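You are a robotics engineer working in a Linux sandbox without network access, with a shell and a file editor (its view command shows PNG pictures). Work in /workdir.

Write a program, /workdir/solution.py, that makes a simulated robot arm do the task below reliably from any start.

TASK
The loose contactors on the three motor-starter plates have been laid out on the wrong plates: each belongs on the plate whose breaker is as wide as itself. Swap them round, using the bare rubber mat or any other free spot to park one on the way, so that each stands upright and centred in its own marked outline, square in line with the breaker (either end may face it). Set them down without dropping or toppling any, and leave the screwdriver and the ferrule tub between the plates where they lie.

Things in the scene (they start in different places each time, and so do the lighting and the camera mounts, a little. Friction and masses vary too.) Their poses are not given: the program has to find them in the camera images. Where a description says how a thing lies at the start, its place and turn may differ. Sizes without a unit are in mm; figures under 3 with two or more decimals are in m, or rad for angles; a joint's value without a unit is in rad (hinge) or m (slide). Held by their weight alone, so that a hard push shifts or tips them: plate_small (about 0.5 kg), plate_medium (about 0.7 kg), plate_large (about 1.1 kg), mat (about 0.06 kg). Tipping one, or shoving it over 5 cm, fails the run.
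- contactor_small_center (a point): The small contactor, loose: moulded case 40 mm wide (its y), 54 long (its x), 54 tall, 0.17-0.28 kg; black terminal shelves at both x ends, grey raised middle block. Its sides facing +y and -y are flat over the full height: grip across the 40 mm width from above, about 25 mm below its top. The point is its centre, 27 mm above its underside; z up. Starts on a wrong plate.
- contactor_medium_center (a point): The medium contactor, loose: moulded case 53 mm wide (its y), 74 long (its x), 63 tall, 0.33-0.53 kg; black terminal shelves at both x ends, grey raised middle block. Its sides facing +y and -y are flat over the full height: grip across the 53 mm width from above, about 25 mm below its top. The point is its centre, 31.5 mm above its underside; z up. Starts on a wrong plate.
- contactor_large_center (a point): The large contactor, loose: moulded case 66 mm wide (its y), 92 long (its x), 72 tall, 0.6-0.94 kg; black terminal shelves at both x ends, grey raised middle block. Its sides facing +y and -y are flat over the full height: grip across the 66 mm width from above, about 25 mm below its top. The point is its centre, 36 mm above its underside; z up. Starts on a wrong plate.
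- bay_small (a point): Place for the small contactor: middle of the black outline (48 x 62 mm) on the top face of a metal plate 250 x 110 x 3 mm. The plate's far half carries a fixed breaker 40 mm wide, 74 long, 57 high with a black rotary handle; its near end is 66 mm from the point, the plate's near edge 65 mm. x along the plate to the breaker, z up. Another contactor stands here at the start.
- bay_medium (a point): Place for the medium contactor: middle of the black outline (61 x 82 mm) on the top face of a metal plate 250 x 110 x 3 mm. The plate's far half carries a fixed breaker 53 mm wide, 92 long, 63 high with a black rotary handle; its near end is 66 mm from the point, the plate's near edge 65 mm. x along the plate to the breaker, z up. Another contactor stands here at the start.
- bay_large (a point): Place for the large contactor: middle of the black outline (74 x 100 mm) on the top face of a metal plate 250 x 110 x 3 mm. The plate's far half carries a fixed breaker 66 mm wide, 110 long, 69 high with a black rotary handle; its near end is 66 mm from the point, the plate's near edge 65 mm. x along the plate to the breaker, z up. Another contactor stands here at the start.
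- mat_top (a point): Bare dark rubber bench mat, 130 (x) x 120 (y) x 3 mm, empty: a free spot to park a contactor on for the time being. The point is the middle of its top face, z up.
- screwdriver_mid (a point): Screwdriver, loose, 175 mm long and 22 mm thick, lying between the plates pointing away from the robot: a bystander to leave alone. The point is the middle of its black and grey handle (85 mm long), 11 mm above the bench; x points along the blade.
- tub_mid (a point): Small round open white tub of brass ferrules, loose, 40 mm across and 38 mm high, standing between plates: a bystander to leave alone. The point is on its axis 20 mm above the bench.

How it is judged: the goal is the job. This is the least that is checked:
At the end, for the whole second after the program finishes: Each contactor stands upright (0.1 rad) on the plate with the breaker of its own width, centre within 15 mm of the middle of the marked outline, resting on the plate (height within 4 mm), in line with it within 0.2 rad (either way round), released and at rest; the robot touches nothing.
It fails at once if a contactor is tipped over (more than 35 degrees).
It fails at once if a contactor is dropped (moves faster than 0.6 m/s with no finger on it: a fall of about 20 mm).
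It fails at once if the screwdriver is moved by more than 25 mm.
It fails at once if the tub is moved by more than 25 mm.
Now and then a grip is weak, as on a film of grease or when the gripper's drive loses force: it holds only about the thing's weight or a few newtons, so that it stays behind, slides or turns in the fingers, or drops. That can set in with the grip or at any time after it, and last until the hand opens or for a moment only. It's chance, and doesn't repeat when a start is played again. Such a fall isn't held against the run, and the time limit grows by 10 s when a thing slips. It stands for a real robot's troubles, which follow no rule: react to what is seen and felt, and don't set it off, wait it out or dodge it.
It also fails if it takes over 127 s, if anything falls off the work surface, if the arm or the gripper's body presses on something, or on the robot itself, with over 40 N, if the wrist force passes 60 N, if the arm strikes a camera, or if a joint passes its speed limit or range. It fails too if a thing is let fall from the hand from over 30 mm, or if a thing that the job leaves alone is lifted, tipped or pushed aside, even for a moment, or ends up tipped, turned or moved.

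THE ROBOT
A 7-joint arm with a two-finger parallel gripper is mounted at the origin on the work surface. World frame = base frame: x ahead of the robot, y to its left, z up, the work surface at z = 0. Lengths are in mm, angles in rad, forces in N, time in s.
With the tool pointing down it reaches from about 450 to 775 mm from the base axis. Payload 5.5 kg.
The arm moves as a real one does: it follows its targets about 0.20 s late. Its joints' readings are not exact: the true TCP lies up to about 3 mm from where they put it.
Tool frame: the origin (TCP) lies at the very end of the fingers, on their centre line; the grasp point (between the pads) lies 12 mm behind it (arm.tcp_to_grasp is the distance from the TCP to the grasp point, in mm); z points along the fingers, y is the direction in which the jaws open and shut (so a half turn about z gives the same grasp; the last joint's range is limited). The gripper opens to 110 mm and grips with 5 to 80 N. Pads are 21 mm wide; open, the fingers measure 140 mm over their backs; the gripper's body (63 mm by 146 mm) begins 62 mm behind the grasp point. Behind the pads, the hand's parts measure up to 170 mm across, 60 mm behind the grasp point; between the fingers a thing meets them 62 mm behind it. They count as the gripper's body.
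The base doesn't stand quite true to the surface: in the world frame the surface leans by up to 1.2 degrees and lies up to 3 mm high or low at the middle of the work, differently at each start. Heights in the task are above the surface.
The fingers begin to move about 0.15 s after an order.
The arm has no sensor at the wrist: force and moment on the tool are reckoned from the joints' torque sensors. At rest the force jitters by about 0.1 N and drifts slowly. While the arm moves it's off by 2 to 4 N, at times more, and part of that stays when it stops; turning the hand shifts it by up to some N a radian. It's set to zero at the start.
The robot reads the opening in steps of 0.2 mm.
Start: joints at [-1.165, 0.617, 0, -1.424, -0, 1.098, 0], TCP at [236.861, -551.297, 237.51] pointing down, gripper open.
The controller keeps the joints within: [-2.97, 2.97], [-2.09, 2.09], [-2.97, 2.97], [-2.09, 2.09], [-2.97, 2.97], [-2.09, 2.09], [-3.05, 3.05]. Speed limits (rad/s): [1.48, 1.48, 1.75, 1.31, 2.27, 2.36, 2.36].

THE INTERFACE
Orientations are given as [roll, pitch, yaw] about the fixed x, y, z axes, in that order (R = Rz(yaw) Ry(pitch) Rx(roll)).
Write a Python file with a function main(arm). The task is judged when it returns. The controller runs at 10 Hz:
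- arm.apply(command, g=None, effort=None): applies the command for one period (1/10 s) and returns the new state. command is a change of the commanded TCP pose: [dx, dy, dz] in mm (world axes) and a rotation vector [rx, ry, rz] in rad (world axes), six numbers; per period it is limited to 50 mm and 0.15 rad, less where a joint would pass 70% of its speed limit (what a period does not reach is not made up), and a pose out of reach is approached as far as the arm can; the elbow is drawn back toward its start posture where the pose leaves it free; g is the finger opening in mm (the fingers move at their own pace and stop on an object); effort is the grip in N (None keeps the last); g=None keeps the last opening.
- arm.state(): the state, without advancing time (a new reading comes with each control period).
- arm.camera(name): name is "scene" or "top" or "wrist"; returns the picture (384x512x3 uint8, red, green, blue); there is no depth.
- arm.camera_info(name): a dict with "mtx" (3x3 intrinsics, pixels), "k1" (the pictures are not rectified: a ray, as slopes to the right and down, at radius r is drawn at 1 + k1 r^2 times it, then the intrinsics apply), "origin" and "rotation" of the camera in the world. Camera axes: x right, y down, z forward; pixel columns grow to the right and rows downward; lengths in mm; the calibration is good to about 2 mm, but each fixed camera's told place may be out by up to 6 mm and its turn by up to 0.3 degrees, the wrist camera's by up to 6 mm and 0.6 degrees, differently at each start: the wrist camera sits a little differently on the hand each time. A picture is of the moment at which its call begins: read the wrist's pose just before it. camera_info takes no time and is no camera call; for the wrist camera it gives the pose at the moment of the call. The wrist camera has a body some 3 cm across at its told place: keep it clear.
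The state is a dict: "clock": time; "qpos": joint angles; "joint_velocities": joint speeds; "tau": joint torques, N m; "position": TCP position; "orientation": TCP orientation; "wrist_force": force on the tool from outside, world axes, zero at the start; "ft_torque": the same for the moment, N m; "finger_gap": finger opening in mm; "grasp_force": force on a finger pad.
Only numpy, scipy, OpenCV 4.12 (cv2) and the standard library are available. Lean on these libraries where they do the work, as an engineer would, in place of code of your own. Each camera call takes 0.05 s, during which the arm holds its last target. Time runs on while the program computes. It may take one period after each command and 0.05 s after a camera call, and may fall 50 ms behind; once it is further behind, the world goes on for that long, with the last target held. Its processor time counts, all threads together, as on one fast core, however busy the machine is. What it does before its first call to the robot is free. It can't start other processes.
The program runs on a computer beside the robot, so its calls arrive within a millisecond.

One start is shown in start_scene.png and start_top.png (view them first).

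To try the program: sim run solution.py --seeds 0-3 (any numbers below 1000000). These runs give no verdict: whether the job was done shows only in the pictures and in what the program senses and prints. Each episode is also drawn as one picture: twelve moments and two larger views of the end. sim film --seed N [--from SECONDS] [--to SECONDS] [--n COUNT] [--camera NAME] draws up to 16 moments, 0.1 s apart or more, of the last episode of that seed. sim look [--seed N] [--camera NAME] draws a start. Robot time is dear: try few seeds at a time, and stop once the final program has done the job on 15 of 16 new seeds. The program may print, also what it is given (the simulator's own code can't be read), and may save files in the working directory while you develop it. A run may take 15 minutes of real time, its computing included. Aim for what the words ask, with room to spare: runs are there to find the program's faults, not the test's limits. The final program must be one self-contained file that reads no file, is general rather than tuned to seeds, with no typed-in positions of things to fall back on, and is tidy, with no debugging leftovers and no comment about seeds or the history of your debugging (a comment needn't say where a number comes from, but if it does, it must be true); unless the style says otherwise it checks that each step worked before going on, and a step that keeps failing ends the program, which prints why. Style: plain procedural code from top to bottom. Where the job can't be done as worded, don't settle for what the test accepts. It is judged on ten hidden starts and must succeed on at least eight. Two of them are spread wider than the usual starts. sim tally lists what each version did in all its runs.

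View /workdir/start_scene.png

View /workdir/start_top.png

```bash
cd /workdir; ls -la; sim --help; sim run --help; sim look --help; nproc; python3 -c "import cv2,scipy;print(cv2.__version__,scipy.__version__)"
```

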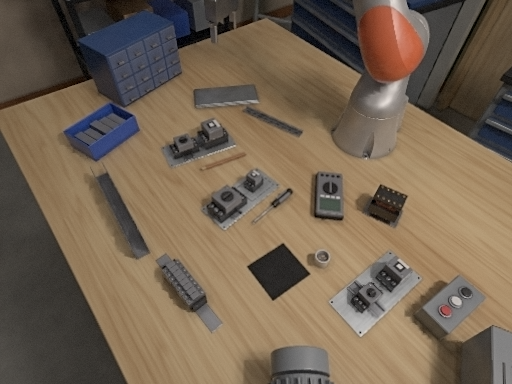

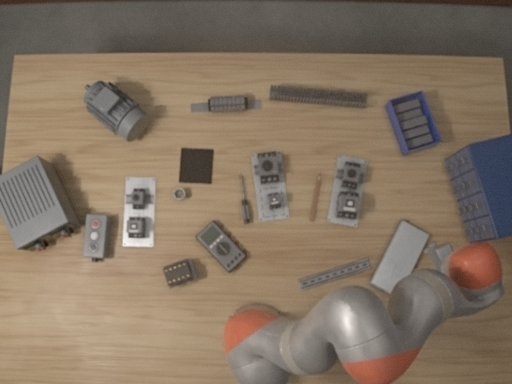

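```text
total 536
drwxr-xr-x  3 agent agent   4096 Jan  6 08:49 .
drwxr-xr-x 23 root  root    4096 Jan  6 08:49 ..
drwxr-xr-x  2 agent agent   4096 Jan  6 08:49 pics
-rw-r--r--  1 agent agent 285812 Jan  1  1970 start_scene.png
-rw-r--r--  1 agent agent 249781 Jan  1  1970 start_top.png
usage: sim [-h] {run,look,film,tally} ...

positional arguments:
  {run,look,film,tally}

options:
  -h, --help            show this help message and exit
usage: sim run [-h] [--seeds SEEDS] [--film] program

positional arguments:
  program

options:
  -h, --help     show this help message and exit
  --seeds SEEDS
  --film
usage: sim look [-h] [--seed SEED] [--camera CAMERA]

options:
  -h, --help       show this help message and exit
  --seed SEED
  --camera CAMERA
4
4.12.0 1.16.1
```

```bash
cd /workdir; for s in 1 2 3 4 5 6; do sim look --seed $s --camera top; done; sim look --seed 1 --camera wrist; sim look --seed 1; ls pics; sim tally
cat > probe.py <<'E'
import numpy as np, cv2
def main(arm):
    np.set_printoptions(precision=4,suppress=True)
    print(arm.state(), arm.tcp_to_grasp, [a for a in dir(arm) if a[0]!='_'])
    for n in ('scene','top','wrist'):
        print(n, arm.camera_info(n))
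E
sim run probe.py --seeds 1
```

```text
picture: /workdir/pics/look_1.png
picture: /workdir/pics/look_2.png
picture: /workdir/pics/look_3.png
picture: /workdir/pics/look_4.png
picture: /workdir/pics/look_5.png
picture: /workdir/pics/look_6.png
picture: /workdir/pics/look_7.png
picture: /workdir/pics/look_8.png
look_1.png
look_2.png
look_3.png
look_4.png
look_5.png
look_6.png
look_7.png
look_8.png
no runs yet
seed 1: ran (1.3 s)
  peaks (forces smoothed over 0.04 s; joint_speed as a share of its limit): {'wrist_N': 0.03, 'joint_speed': 0.0}
  printed:
    {'clock': 0.0, 'qpos': array([-1.165 ,  0.6173,  0.    , -1.4244,  0.    ,  1.0983, -0.    ]), 'joint_velocities': array([-0.0009, -0.0002,  0.0011,  0.0004,  0.0007,  0.0011,  0.0003]), 'tau': array([  0.9406, -60.0455,  -0.0325,  24.7958,  -0.5724,  -0.0002,
             0.0291]), 'position': array([ 236.8608, -551.2951,  237.5086]), 'orientation': array([3.1416, 0.0016, 1.9766]), 'wrist_force': array([0., 0., 0.]), 'ft_torque': array([ 0.0045, -0.0104,  0.0031]), 'grasp_force': 0.0, 'finger_gap': 110.561} 12.5 ['Unreachable', 'apply', 'camera', 'camera_info', 'state', 'tcp_to_grasp']
    scene {'mtx': array([[342.9077,   0.    , 257.0043],
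           [  0.    , 342.9077, 195.991 ],
           [  0.    ,   0.    ,   1.    ]]), 'k1': 0.03460884116089576, 'origin': array([921.2389, 513.5749, 853.5307]), 'rotation': array([-2.4812, -0.0176,  2.4842])}
    top {'mtx': array([[519.7347,   0.    , 255.3252],
           [  0.    , 519.7347, 186.8915],
           [  0.    ,   0.    ,   1.    ]]), 'k1': -0.10935333373961251, 'origin': array([ 217.6221,   14.0256, 1861.4582]), 'rotation': array([-2.9688,  0.0047, -1.5907])}
    wrist {'mtx': array([[290.4386,   0.    , 250.461 ],
           [  0.    , 290.4386, 190.2198],
           [  0.    ,   0.    ,   1.    ]]), 'k1': -0.006284658642050338, 'origin': array([ 252.9475, -633.1043,  375.0317]), 'rotation': array([ 2.8187, -0.0003, -2.737 ])}
1 run
```

```bash
cd /workdir; python3 -c "
import cv2,numpy as np
I=[cv2.imread(f'pics/look_{i}.png') for i in range(1,9)]
print([i.shape for i in I])
I=[cv2.resize(i,(768,576),interpolation=cv2.INTER_CUBIC) for i in I]
cv2.imwrite('m.png',np.vstack([np.hstack(I[0:2]),np.hstack(I[2:4])]))
cv2.imwrite('m2.png',np.vstack([np.hstack(I[4:6]),np.hstack(I[6:8])]))"
```

View /workdir/m.png

View /workdir/m2.png

```text
[(384, 512, 3), (384, 512, 3), (384, 512, 3), (384, 512, 3), (384, 512, 3), (384, 512, 3), (384, 512, 3), (384, 512, 3)]
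```

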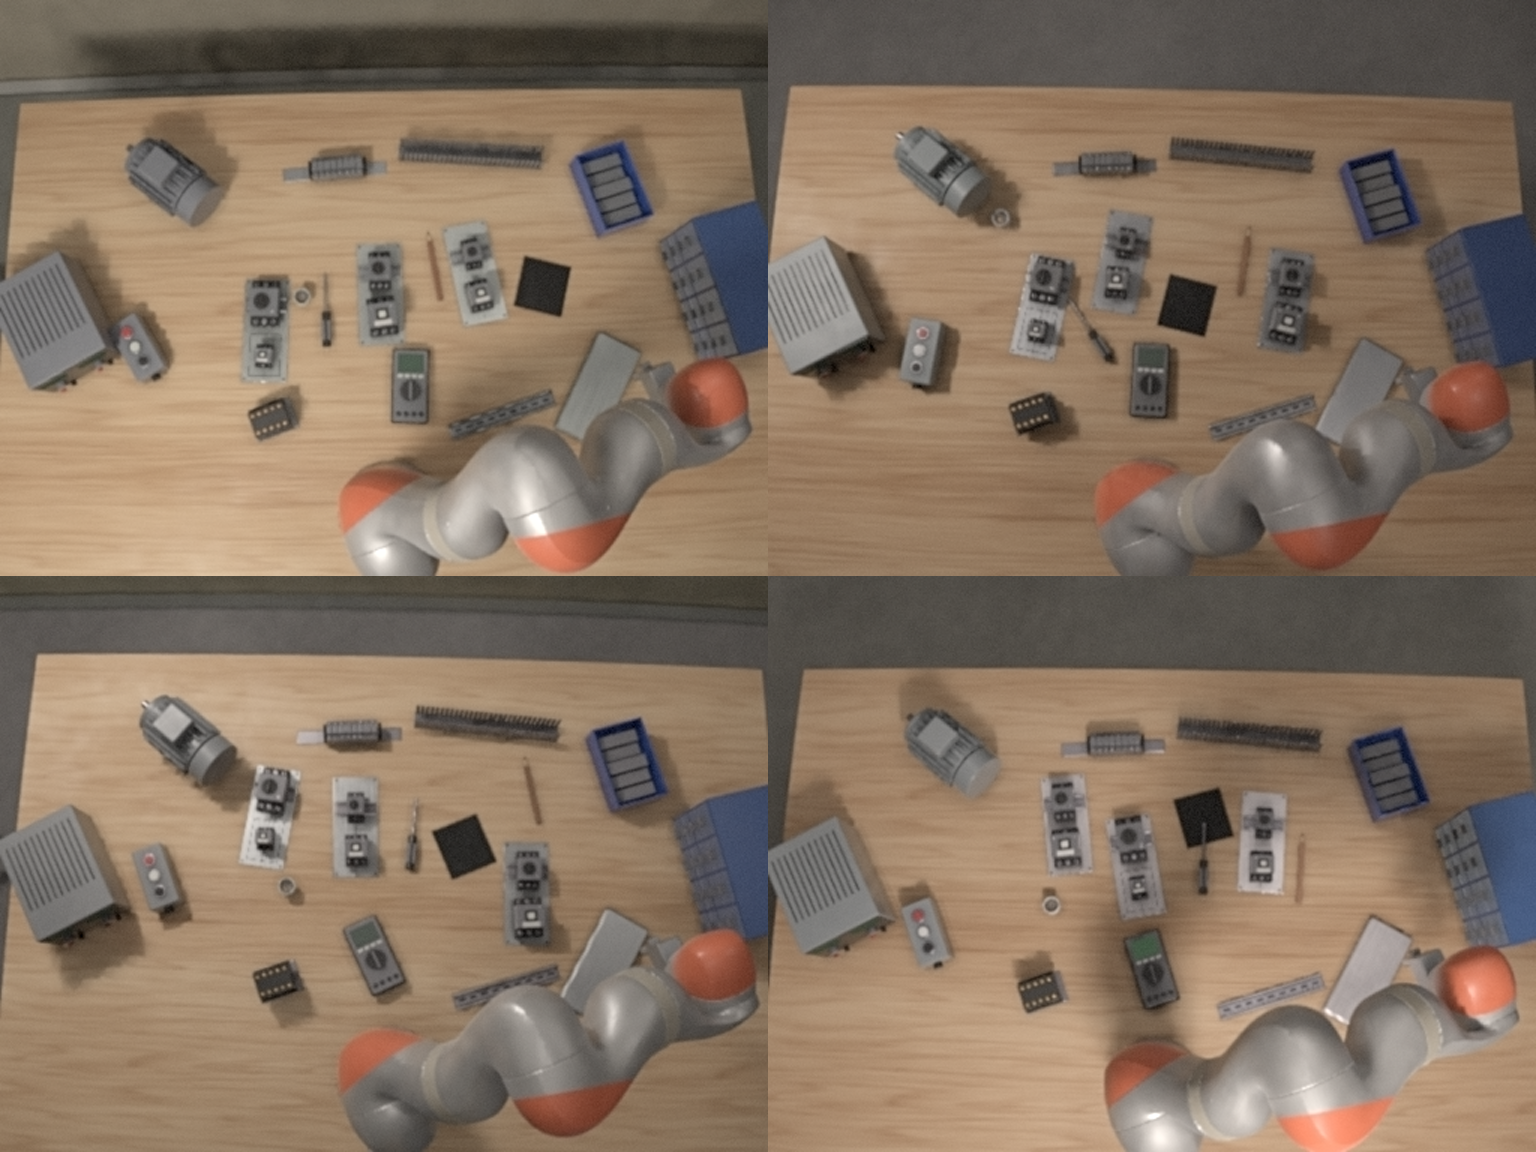

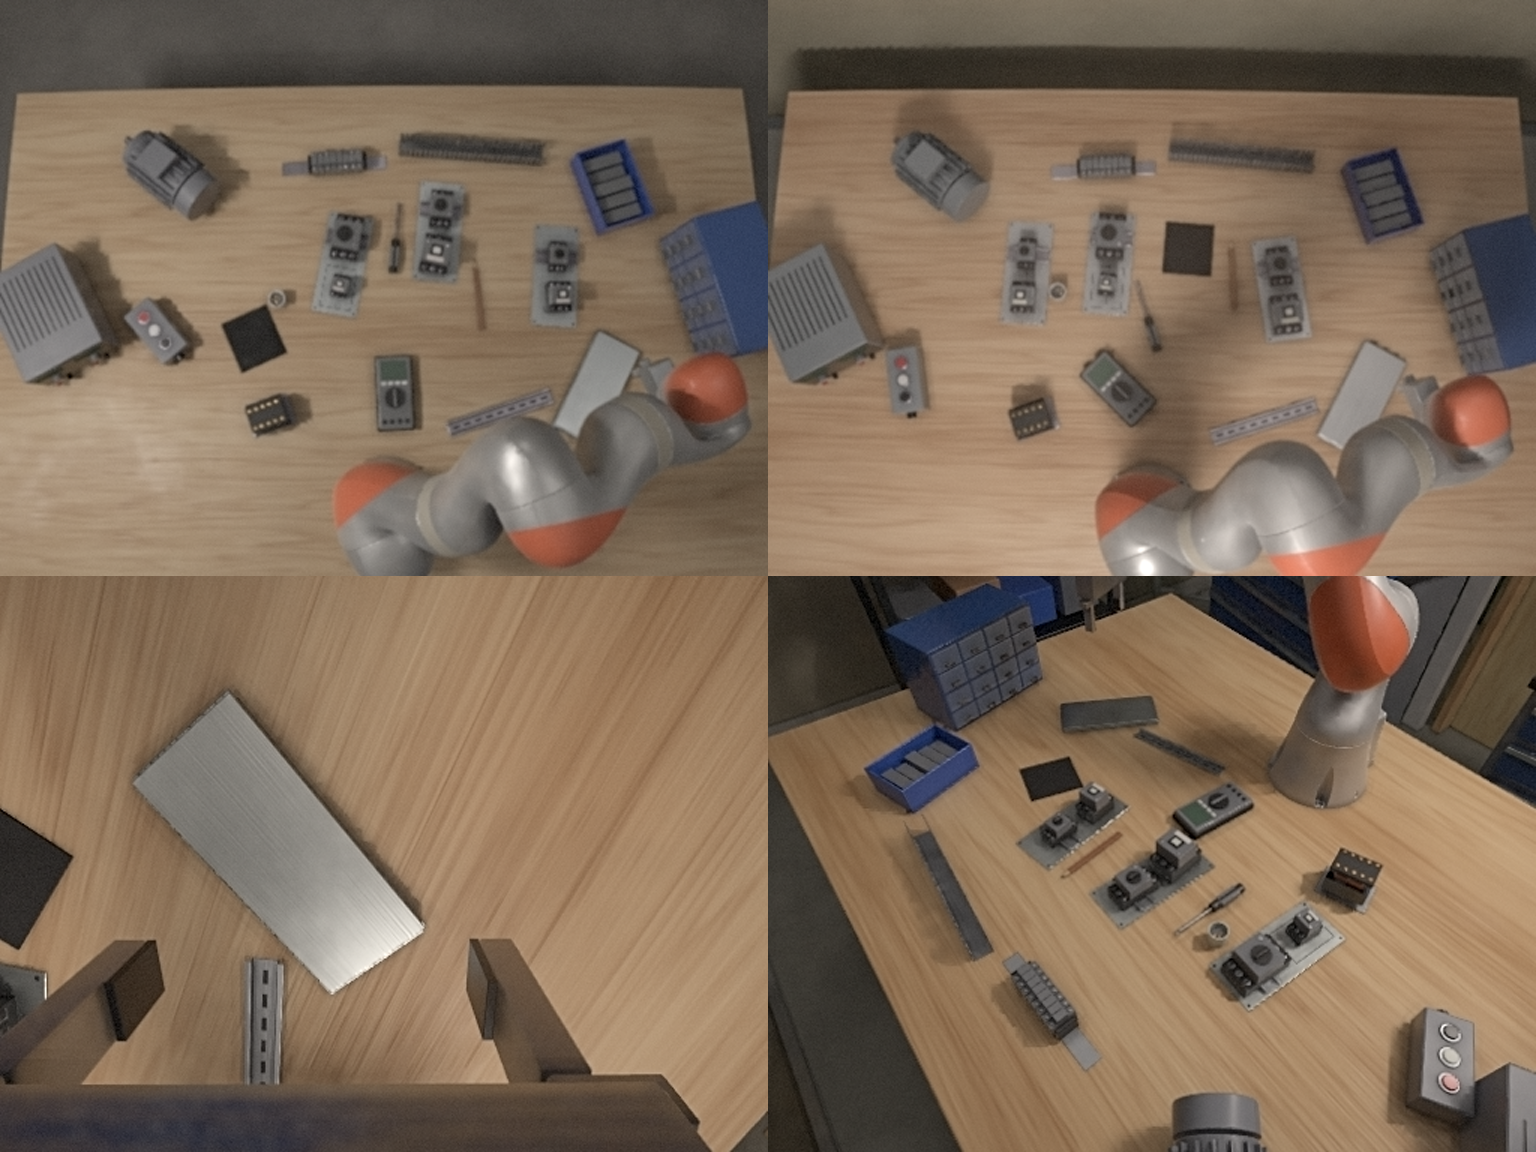

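```bash
cd /workdir; mkdir -p data; cat > probe.py <<'E'
import numpy as np, cv2, pickle, time
from scipy.spatial.transform import Rotation as Ro
def main(arm):
    rec=[]
    def snap(n):
        s=arm.state(); i=arm.camera_info(n); rec.append((n,s,i,arm.camera(n)))
    snap('top'); snap('scene'); snap('wrist')
    s=arm.state(); P=np.array(s['position']); R=Ro.from_euler('xyz',s['orientation'])
    def go(p,yaw):
        nonlocal P,R
        Rt=Ro.from_euler('xyz',[np.pi,0,np.pi+yaw]); d=np.array(p)-P; r=(Rt*R.inv()).as_rotvec()
        n=int(max(np.linalg.norm(d)/25,np.linalg.norm(r)/.07))+1
        for k in range(n): arm.apply(np.r_[d/n,r/n])
        P=np.array(p,float);R=Rt
        for k in range(6): s=arm.apply(np.zeros(6))
        print(p,s['position'].round(1),s['qpos'].round(2),s['wrist_force'].round(1))
    for p in [(580,-300,200),(580,-100,200),(580,100,200),(580,300,200),(580,300,130),(580,0,130)]:
        go(p,0); snap('wrist')
    pickle.dump(rec,open('data/p_%d.pkl'%int(rec[0][2]['mtx'][0,0]*1000),'wb'))
E
sim run probe.py --seeds 1; ls data; python3 -c "
import cv2,numpy as np,pickle,glob
r=pickle.load(open(glob.glob('data/p_*')[0],'rb'))
I=[cv2.resize(x[3][...,::-1],(768,576),interpolation=cv2.INTER_CUBIC) for x in r[3:]]
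cv2.imwrite('m.png',np.vstack([np.hstack(I[0:2]),np.hstack(I[2:4]),np.hstack(I[4:6])]))"
```

View /workdir/m.png

```text
seed 1: ran (11.45 s)
  peaks (forces smoothed over 0.04 s; joint_speed as a share of its limit): {'wrist_N': 2.75, 'joint_speed': 0.28}
  printed:
    (580, -300, 200) [ 579.9 -300.1  200. ] [-0.59  0.78  0.19 -1.25 -0.15  1.12 -0.39] [ 1.3  6.1 -0.7]
    (580, -100, 200) [ 580.  -100.1  200. ] [-0.26  0.64  0.13 -1.5  -0.09  1.01 -0.11] [ 1.5  6.4 -1.1]
    (580, 100, 200) [580.   99.9 200. ] [ 0.11  0.64  0.09 -1.5  -0.07  1.01  0.22] [1.7 5.3 0.5]
    (580, 300, 200) [580.  299.9 200. ] [ 0.44  0.78  0.06 -1.25 -0.05  1.11  0.51] [3.  5.2 0.1]
    (580, 300, 130) [580.  300.  130.1] [ 0.45  0.86  0.04 -1.29 -0.04  0.99  0.5 ] [2.9 5.3 1.4]
    (580, 0, 130) [5.8e+02 1.0e-01 1.3e+02] [-0.01  0.72  0.02 -1.56 -0.01  0.86  0.01] [ 1.   5.9 -0.2]
seed 1 drawn, picture: /workdir/pics/film_2_1.png
1 run
p_519734.pkl
```

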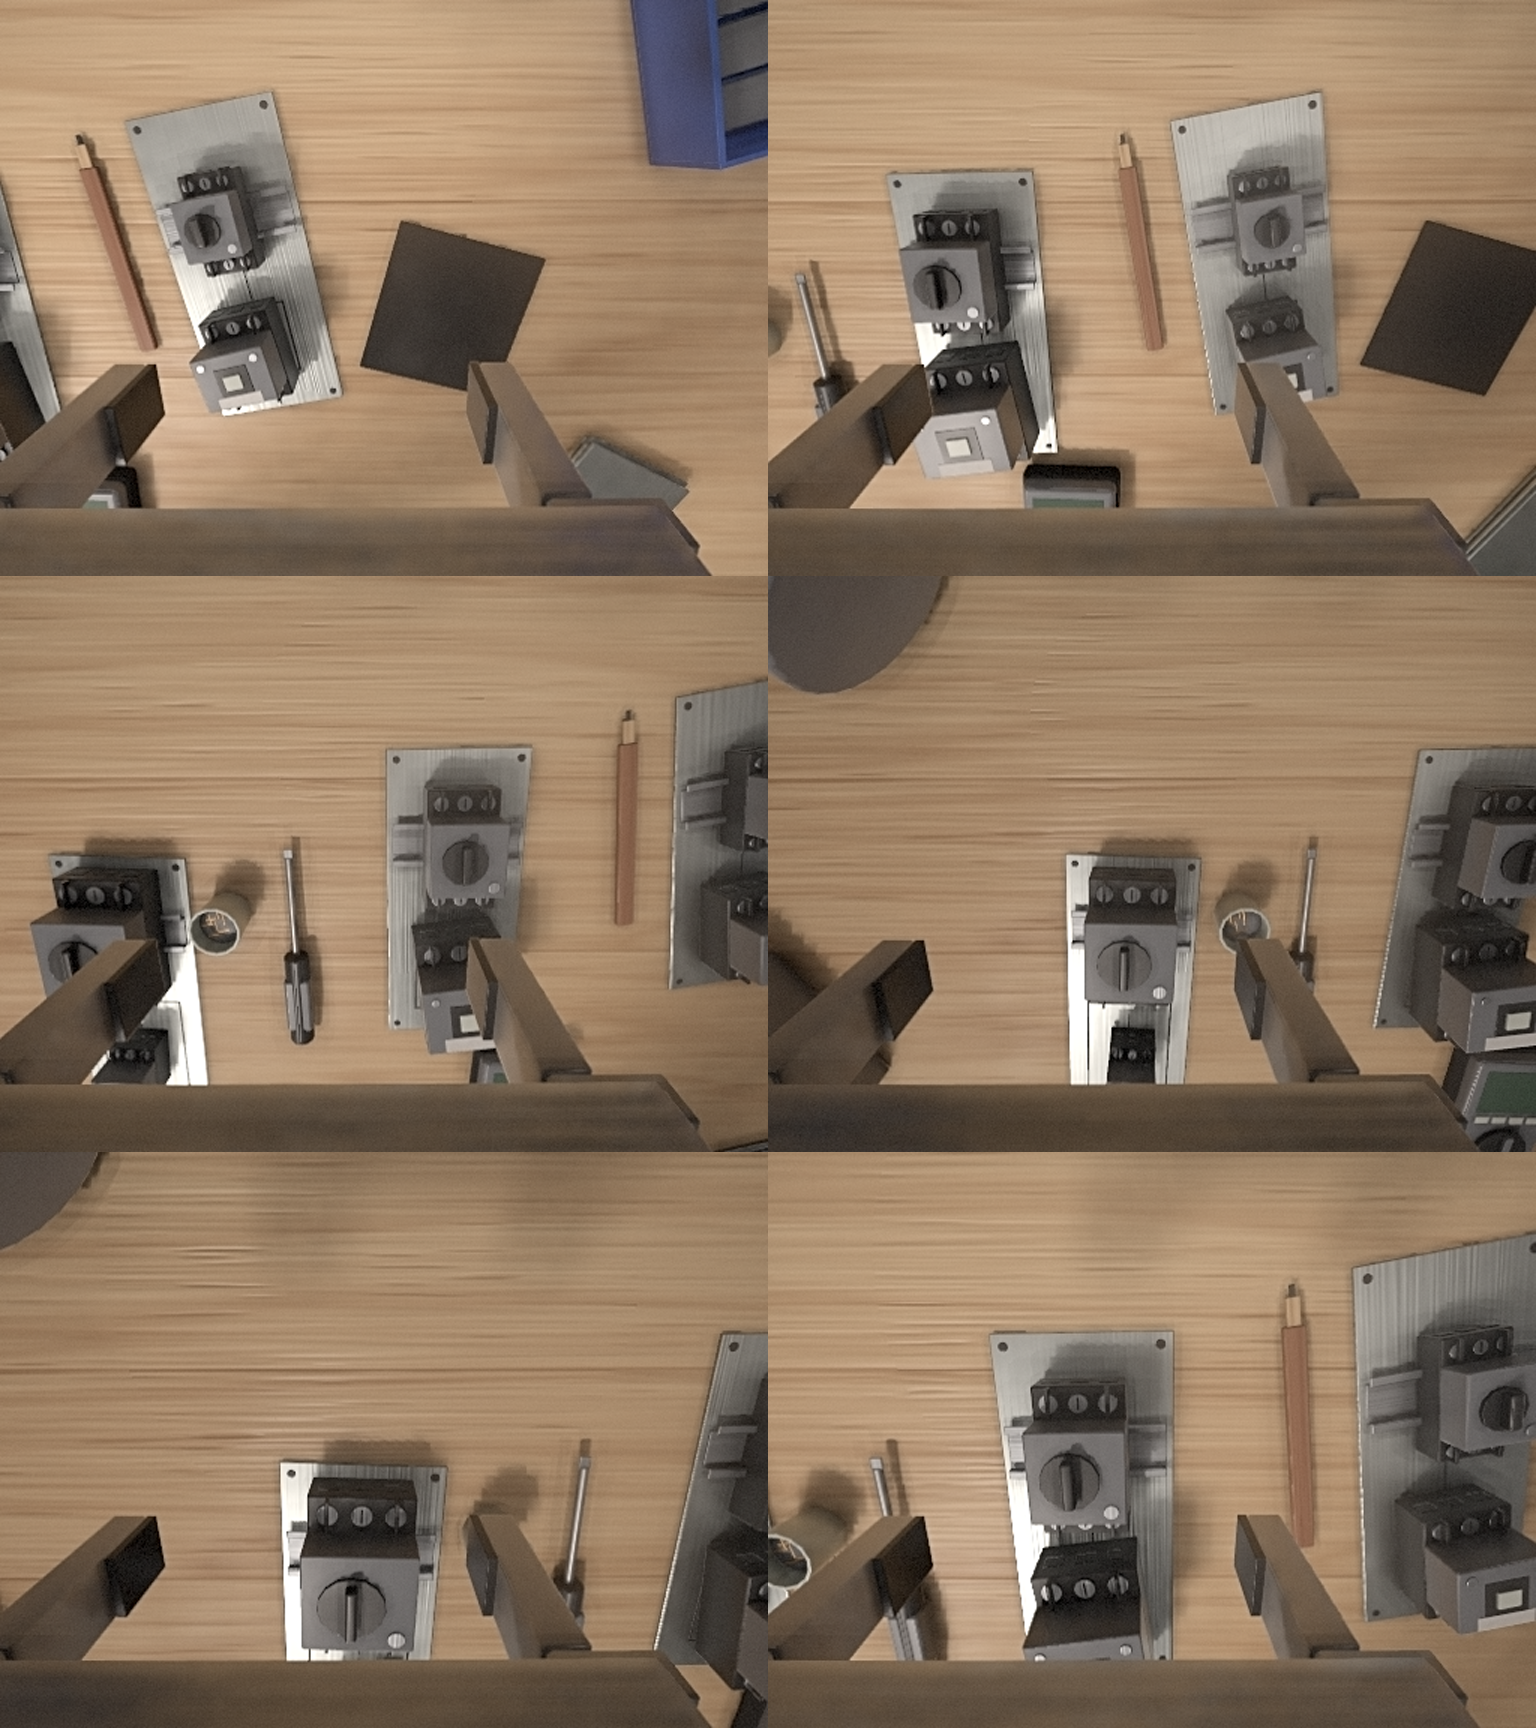

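```bash
cd /workdir; cat > base.py <<'E'
import numpy as np, cv2
from scipy.spatial.transform import Rotation as Rot
from scipy.optimize import least_squares
from scipy.ndimage import map_coordinates

def mkview(info,img):
    return dict(img=img,K=np.array(info['mtx']),k1=info['k1'],o=np.array(info['origin']),R=Rot.from_euler('xyz',info['rotation']).as_matrix())
def project(v,P):
    c=(P-v['o'])@v['R']; s=c[...,:2]/c[...,2:]
    s=s*(1+v['k1']*(s*s).sum(-1,keepdims=True))
    return s*v['K'][[0,1],[0,1]]+v['K'][:2,2]
def rz(a): return Rot.from_euler('z',a).as_matrix()
def ortho(v,img,c,yaw,half,res):
    xs=np.arange(-half[0],half[0]+res/2,res); ys=np.arange(-half[1],half[1]+res/2,res)
    X,Y=np.meshgrid(xs,ys,indexing='ij')
    P=np.stack([X,Y,0*X],-1)@rz(yaw).T+c
    return cv2.remap(img,project(v,P).astype(np.float32),None,cv2.INTER_LINEAR)
def greyness(img):
    f=cv2.GaussianBlur(img.astype(np.float32),(0,0),0.6)
    warm=(f[...,0]-f[...,2])/(f[...,0]+f[...,2]+10)
    wood=np.median(warm[warm>0.12])
    return np.clip((0.8*wood-warm)/(0.4*wood),0,1).astype(np.float32)
def find_plates(v):
    res=4.; c=np.array([600,0,10.]); half=(400,720)
    g=ortho(v,greyness(v['img']),c,0,half,res)
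    L=np.log(cv2.cvtColor(v['img'],cv2.COLOR_RGB2GRAY).astype(np.float32)+10)
    L=ortho(v,L,c,0,half,res)
    tex=np.clip(np.abs(L-cv2.GaussianBlur(L,(0,0),3))/0.15,0,1)
    X,Y=np.meshgrid(*[np.arange(-40,41)*res]*2,indexing='ij')
    yaws=np.arange(-1.,1.01,.04); S=[]
    for a in yaws:
        x=X*np.cos(a)+Y*np.sin(a); y=-X*np.sin(a)+Y*np.cos(a)
        ins=(abs(x)<125)&(abs(y)<55); rim=ins&~((abs(x)<108)&(abs(y)<40)); ring=(abs(x)<141)&(abs(y)<71)&~ins
        parts=(abs(abs(x+5)-55)<35)&(abs(y)<28)
        k=(.5*ins/ins.sum()+.5*rim/rim.sum()-ring/ring.sum()).astype(np.float32)
        S.append(cv2.filter2D(g,-1,k)+0.5*cv2.filter2D(tex*g,-1,(parts/parts.sum()).astype(np.float32)))
    S=np.array(S); best=S.max(0); arg=S.argmax(0); out=[]
    for k in range(6):
        i,j=np.unravel_index(best.argmax(),best.shape)
        out.append((c[0]-half[0]+i*res,c[1]-half[1]+j*res,yaws[arg[i,j]],best[i,j]))
        cv2.circle(best,(int(j),int(i)),25,-9,-1)
    return out,g
E
cat > t.py <<'E'
from base import *
import pickle,glob,time
r=pickle.load(open(glob.glob('data/p_*')[0],'rb'))
G=[]
for f in [f'pics/look_{i}.png' for i in range(1,7)]+['start_top.png']:
    v=mkview(r[0][2],cv2.imread(f)[...,::-1].copy()); t=time.process_time()
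    o,g=find_plates(v); print(time.process_time()-t,np.round(o,2).tolist()); G.append(g[::-1,::-1]*255)
cv2.imwrite('m.png',np.vstack([np.hstack(G[:3]),np.hstack(G[3:6])]))
E
python3 t.py
```

View /workdir/m.png

```text
0.34360846 [[556.0, -204.0, 0.2, 1.2], [424.0, 300.0, -0.04, 1.2], [512.0, 24.0, 0.04, 1.19], [784.0, -580.0, 0.32, 0.9], [248.0, -52.0, 0.0, 0.77], [816.0, 540.0, 0.84, 0.7]]
0.31178872 [[484.0, 280.0, -0.2, 1.23], [488.0, -308.0, -0.16, 1.23], [588.0, 88.0, -0.2, 1.2], [768.0, -580.0, 0.28, 0.93], [848.0, 536.0, 0.84, 0.74], [260.0, 16.0, 0.0, 0.7]]
0.307936872 [[444.0, -324.0, -0.04, 1.24], [616.0, 84.0, 0.0, 1.2], [644.0, 292.0, -0.16, 1.2], [784.0, -620.0, 0.28, 0.92], [848.0, 516.0, 0.92, 0.79], [744.0, 276.0, -0.16, 0.6]]
0.3087088279999999 [[572.0, -252.0, -0.08, 1.21], [520.0, 56.0, 0.16, 1.21], [624.0, 220.0, 0.08, 1.19], [760.0, -600.0, 0.28, 0.89], [228.0, 24.0, 0.04, 0.79], [828.0, 508.0, 0.8, 0.69]]
0.3243035449999998 [[660.0, -120.0, -0.12, 1.25], [584.0, 116.0, -0.2, 1.23], [544.0, -400.0, -0.08, 1.21], [792.0, -584.0, 0.28, 0.9], [228.0, -12.0, 0.0, 0.89], [824.0, 568.0, 0.92, 0.74]]
0.30937000800000014 [[516.0, -296.0, 0.12, 1.16], [568.0, 320.0, -0.08, 1.12], [584.0, 120.0, -0.08, 1.11], [768.0, -584.0, 0.28, 0.88], [832.0, 540.0, 0.84, 0.67], [244.0, 88.0, 0.68, 0.61]]
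0.31011042999999994 [[520.0, -316.0, -0.2, 1.17], [544.0, -36.0, 0.12, 1.14], [460.0, 440.0, -0.04, 1.1], [796.0, -604.0, 0.28, 0.84], [848.0, 560.0, 0.92, 0.72], [312.0, 108.0, 0.76, 0.61]]
[ WARN:0@2.609] global loadsave.cpp:1063 imwrite_ Unsupported depth image for selected encoder is fallbacked to CV_8U.
```

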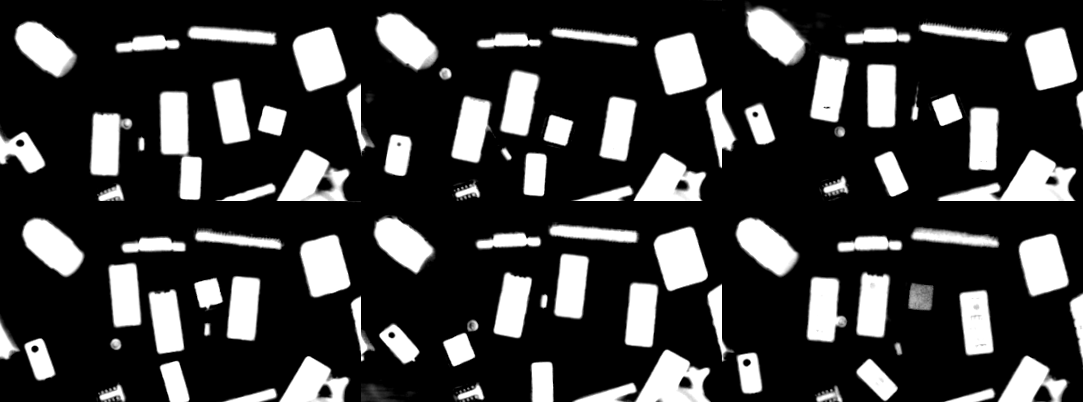

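```bash
cd /workdir; cat base.py > probe.py; cat >> probe.py <<'E'
import pickle
def main(arm):
    rec=[]
    def snap(n,tag=None):
        s=arm.state(); i=arm.camera_info(n); rec.append((n,s,i,arm.camera(n),tag))
    snap('top'); snap('scene')
    pl=sorted(find_plates(mkview(rec[0][2],rec[0][3]))[0][:3],key=lambda p:p[1])
    s=arm.state(); P=np.array(s['position']); R=Rot.from_euler('xyz',s['orientation'])
    def go(p,yaw,tilt=0):
        nonlocal P,R
        Rt=Rot.from_euler('xyz',[np.pi,tilt,np.pi+yaw]); d=np.array(p)-P; r=(Rt*R.inv()).as_rotvec()
        n=int(max(np.linalg.norm(d)/30,np.linalg.norm(r)/.1))+1
        for k in range(n): arm.apply(np.r_[d/n,r/n])
        P=np.array(p,float);R=Rt
        for k in range(6): s=arm.apply(np.zeros(6))
    for k,p in enumerate(pl):
        b=np.array([p[0],p[1],0]); Q=rz(p[2])
        go(b+Q@[-45,0,190],p[2]); snap('wrist',(k,p,'hi'))
        if k==1:
            go(b+Q@[-20,0,190],p[2]+1.); snap('wrist',(k,p,'l'))
            go(b+Q@[-20,0,190],p[2]-1.); snap('wrist',(k,p,'r'))
            go(b+Q@[-30,0,170],p[2],-.3); snap('wrist',(k,p,'t'))
        go(b+Q@[-80,0,115],p[2]); snap('wrist',(k,p,'lo'))
    pickle.dump(rec,open('data/q_%d.pkl'%int(rec[0][2]['mtx'][0,0]*1000),'wb'))
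E
sim run probe.py --seeds 3-6; ls data; python3 -c "
import cv2,numpy as np,pickle,glob
F=sorted(glob.glob('data/q_*'))
r=pickle.load(open(F[0],'rb'))
I=[x[3][...,::-1] for x in r[2:]]
cv2.imwrite('m.png',np.vstack([np.hstack(I[0:3]),np.hstack(I[3:6]),np.hstack(I[6:9])]))
I=[[cv2.resize(x[3][90:330,130:330,::-1],None,fx=2.4,fy=2,interpolation=cv2.INTER_CUBIC) for x in pickle.load(open(f,'rb'))[2:] if x[4][2]=='lo'] for f in F]
cv2.imwrite('m2.png',np.vstack([np.hstack(i) for i in I]))
"
```

View /workdir/m.png

View /workdir/m2.png

```text
seed 3: ran (16.34 s, 0.29 s of it while the program computed)
  peaks (forces smoothed over 0.04 s; joint_speed as a share of its limit): {'wrist_N': 3.44, 'joint_speed': 0.64}
seed 4: ran (16.14 s, 0.29 s of it while the program computed)
  peaks (forces smoothed over 0.04 s; joint_speed as a share of its limit): {'wrist_N': 3.34, 'joint_speed': 0.69}
seed 5: ran (15.96 s, 0.31 s of it while the program computed)
  peaks (forces smoothed over 0.04 s; joint_speed as a share of its limit): {'wrist_N': 3.4, 'joint_speed': 0.68}
seed 6: ran (16.46 s, 0.31 s of it while the program computed)
  peaks (forces smoothed over 0.04 s; joint_speed as a share of its limit): {'wrist_N': 3.47, 'joint_speed': 0.68}
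seed 3 drawn, picture: /workdir/pics/film_6_3.png
seed 4 drawn, picture: /workdir/pics/film_6_4.png
seed 5 drawn, picture: /workdir/pics/film_6_5.png
seed 6 drawn, picture: /workdir/pics/film_6_6.png
4 run
p_519734.pkl
q_519734.pkl
```

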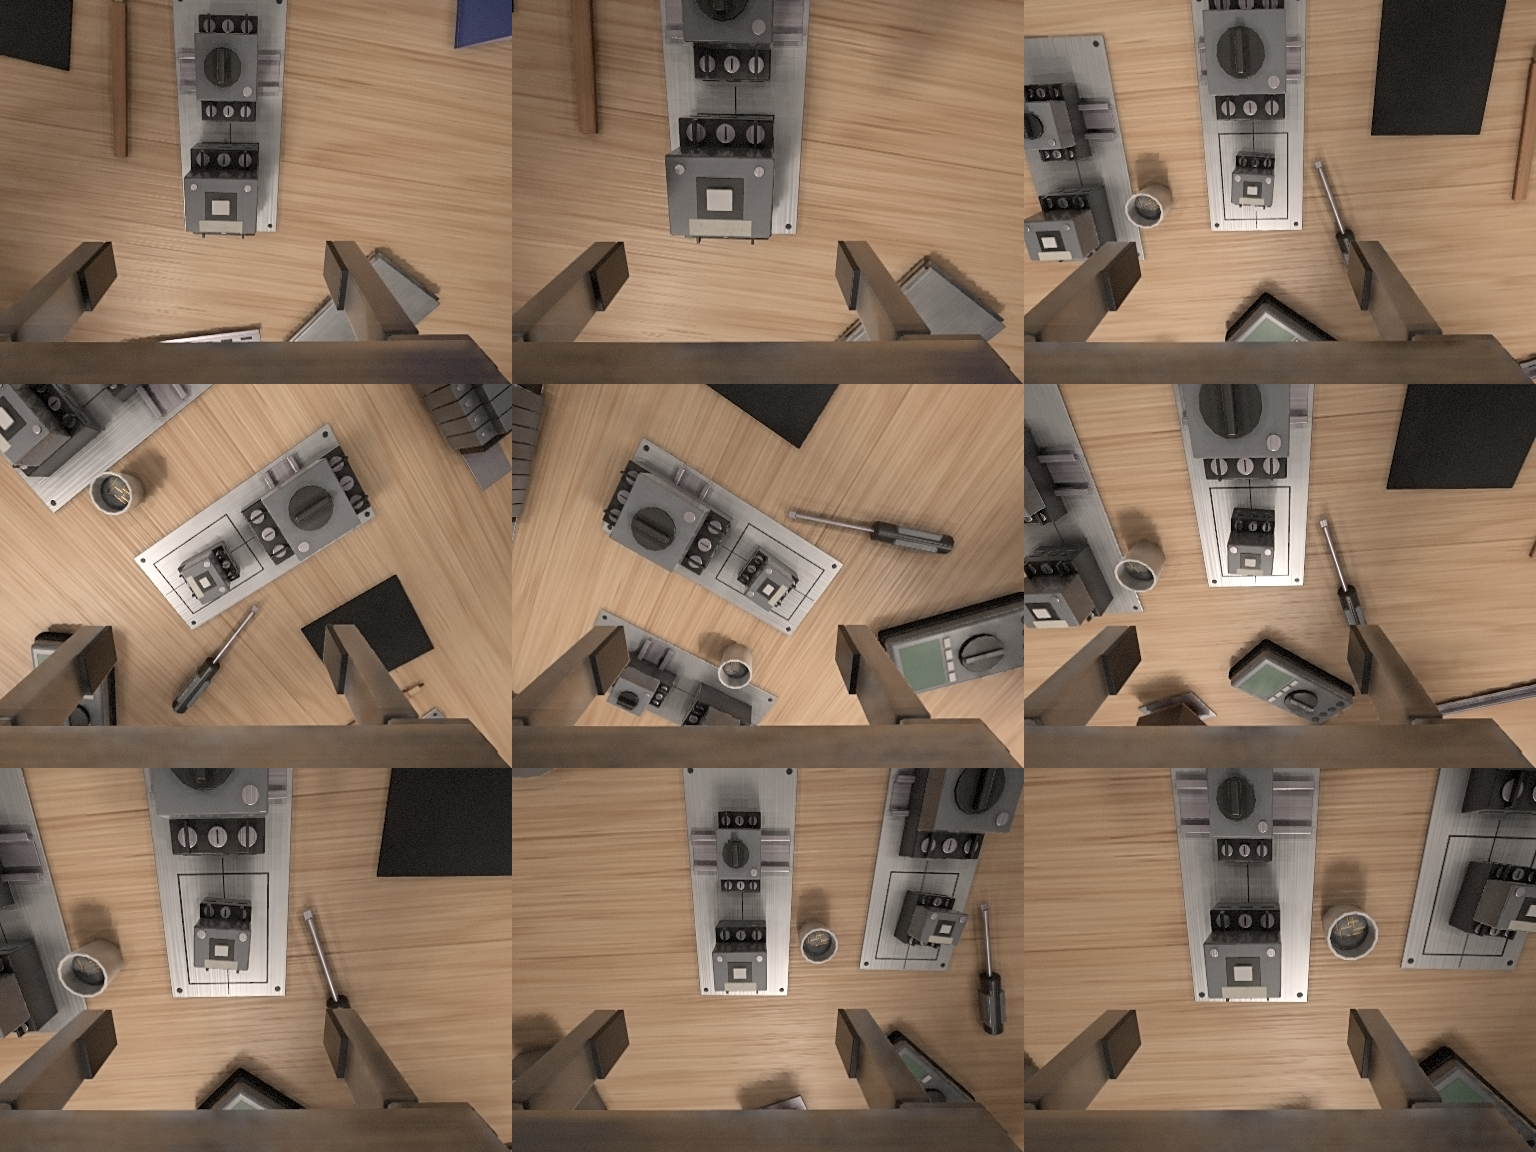

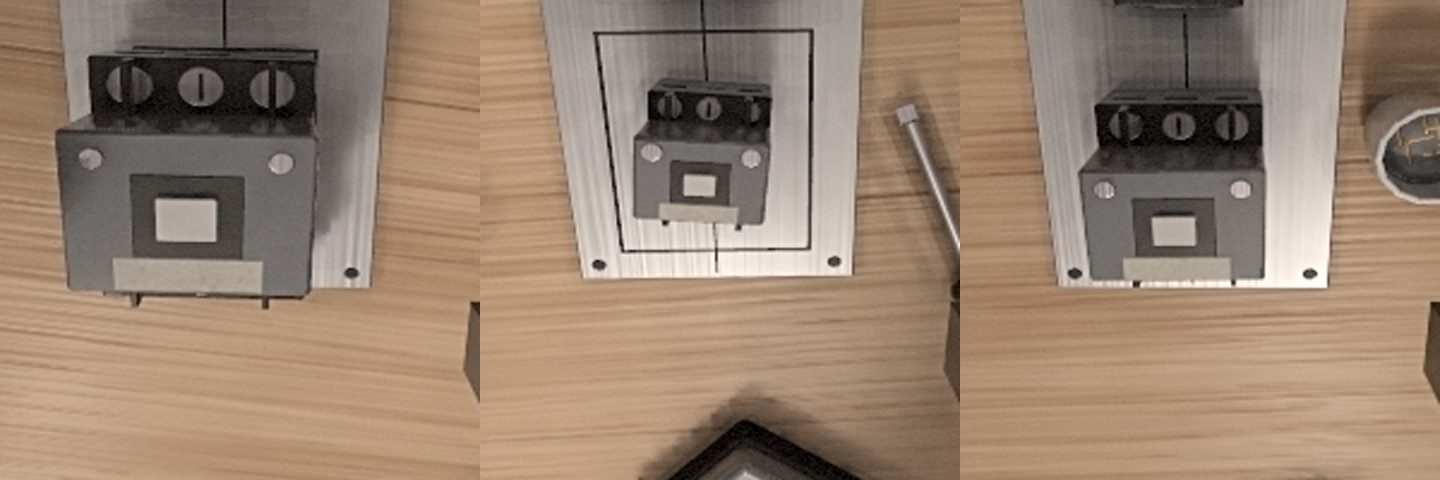

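```bash
cd /workdir; cat > t.py <<'E'
from base import *
import pickle,glob,time
r=pickle.load(open('data/q_519734.pkl','rb'))
G=[]
for x in r[2:]:
    v=mkview(x[2],x[3]); p=x[4][1]
    Rt=Rot.from_euler('xyz',x[1]['orientation']).as_matrix()
    print(np.round(p,2),(v['o']-x[1]['position'])@Rt, Rot.from_matrix(Rt.T@v['R']).as_rotvec())
    G.append(ortho(v,x[3],np.array([p[0],p[1],3]),p[2],(150,75),.5)[::-1,::-1,::-1])
G.append(G[0]*0)
cv2.imwrite('m.png',np.vstack([np.hstack(G[:5]),np.hstack(G[5:10])]))
E
python3 t.py
```

View /workdir/m.png

```text
[ 5.32e+02 -3.20e+02  1.60e-01  1.15e+00] [ -81.73355609  -17.51032076 -137.390376  ] [-0.2545325   0.25466395 -1.554473  ]
[ 5.32e+02 -3.20e+02  1.60e-01  1.15e+00] [ -81.73350879  -17.5108639  -137.38954049] [-0.25453226  0.25466393 -1.55447685]
[ 5.88e+02  9.60e+01 -8.00e-02  1.12e+00] [ -81.73145886  -17.51547157 -137.38700434] [-0.25453521  0.2546718  -1.55446855]
[ 5.88e+02  9.60e+01 -8.00e-02  1.12e+00] [ -81.73089146  -17.51447132 -137.38914095] [-0.25453133  0.25466558 -1.55446795]
[ 5.88e+02  9.60e+01 -8.00e-02  1.12e+00] [ -81.73170268  -17.51426692 -137.38886685] [-0.25452685  0.25466943 -1.55446822]
[ 5.88e+02  9.60e+01 -8.00e-02  1.12e+00] [ -81.73169922  -17.50795757 -137.38929739] [-0.254534    0.25466316 -1.55447363]
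[ 5.88e+02  9.60e+01 -8.00e-02  1.12e+00] [ -81.73335689  -17.51337973 -137.39138466] [-0.25452778  0.25465478 -1.5544687 ]
[ 5.68e+02  2.96e+02 -4.00e-02  1.12e+00] [ -81.73290353  -17.51506478 -137.38874671] [-0.25452851  0.25466944 -1.55447001]
[ 5.68e+02  2.96e+02 -4.00e-02  1.12e+00] [ -81.73232194  -17.51459728 -137.39129073] [-0.2545237   0.2546641  -1.55447318]
```

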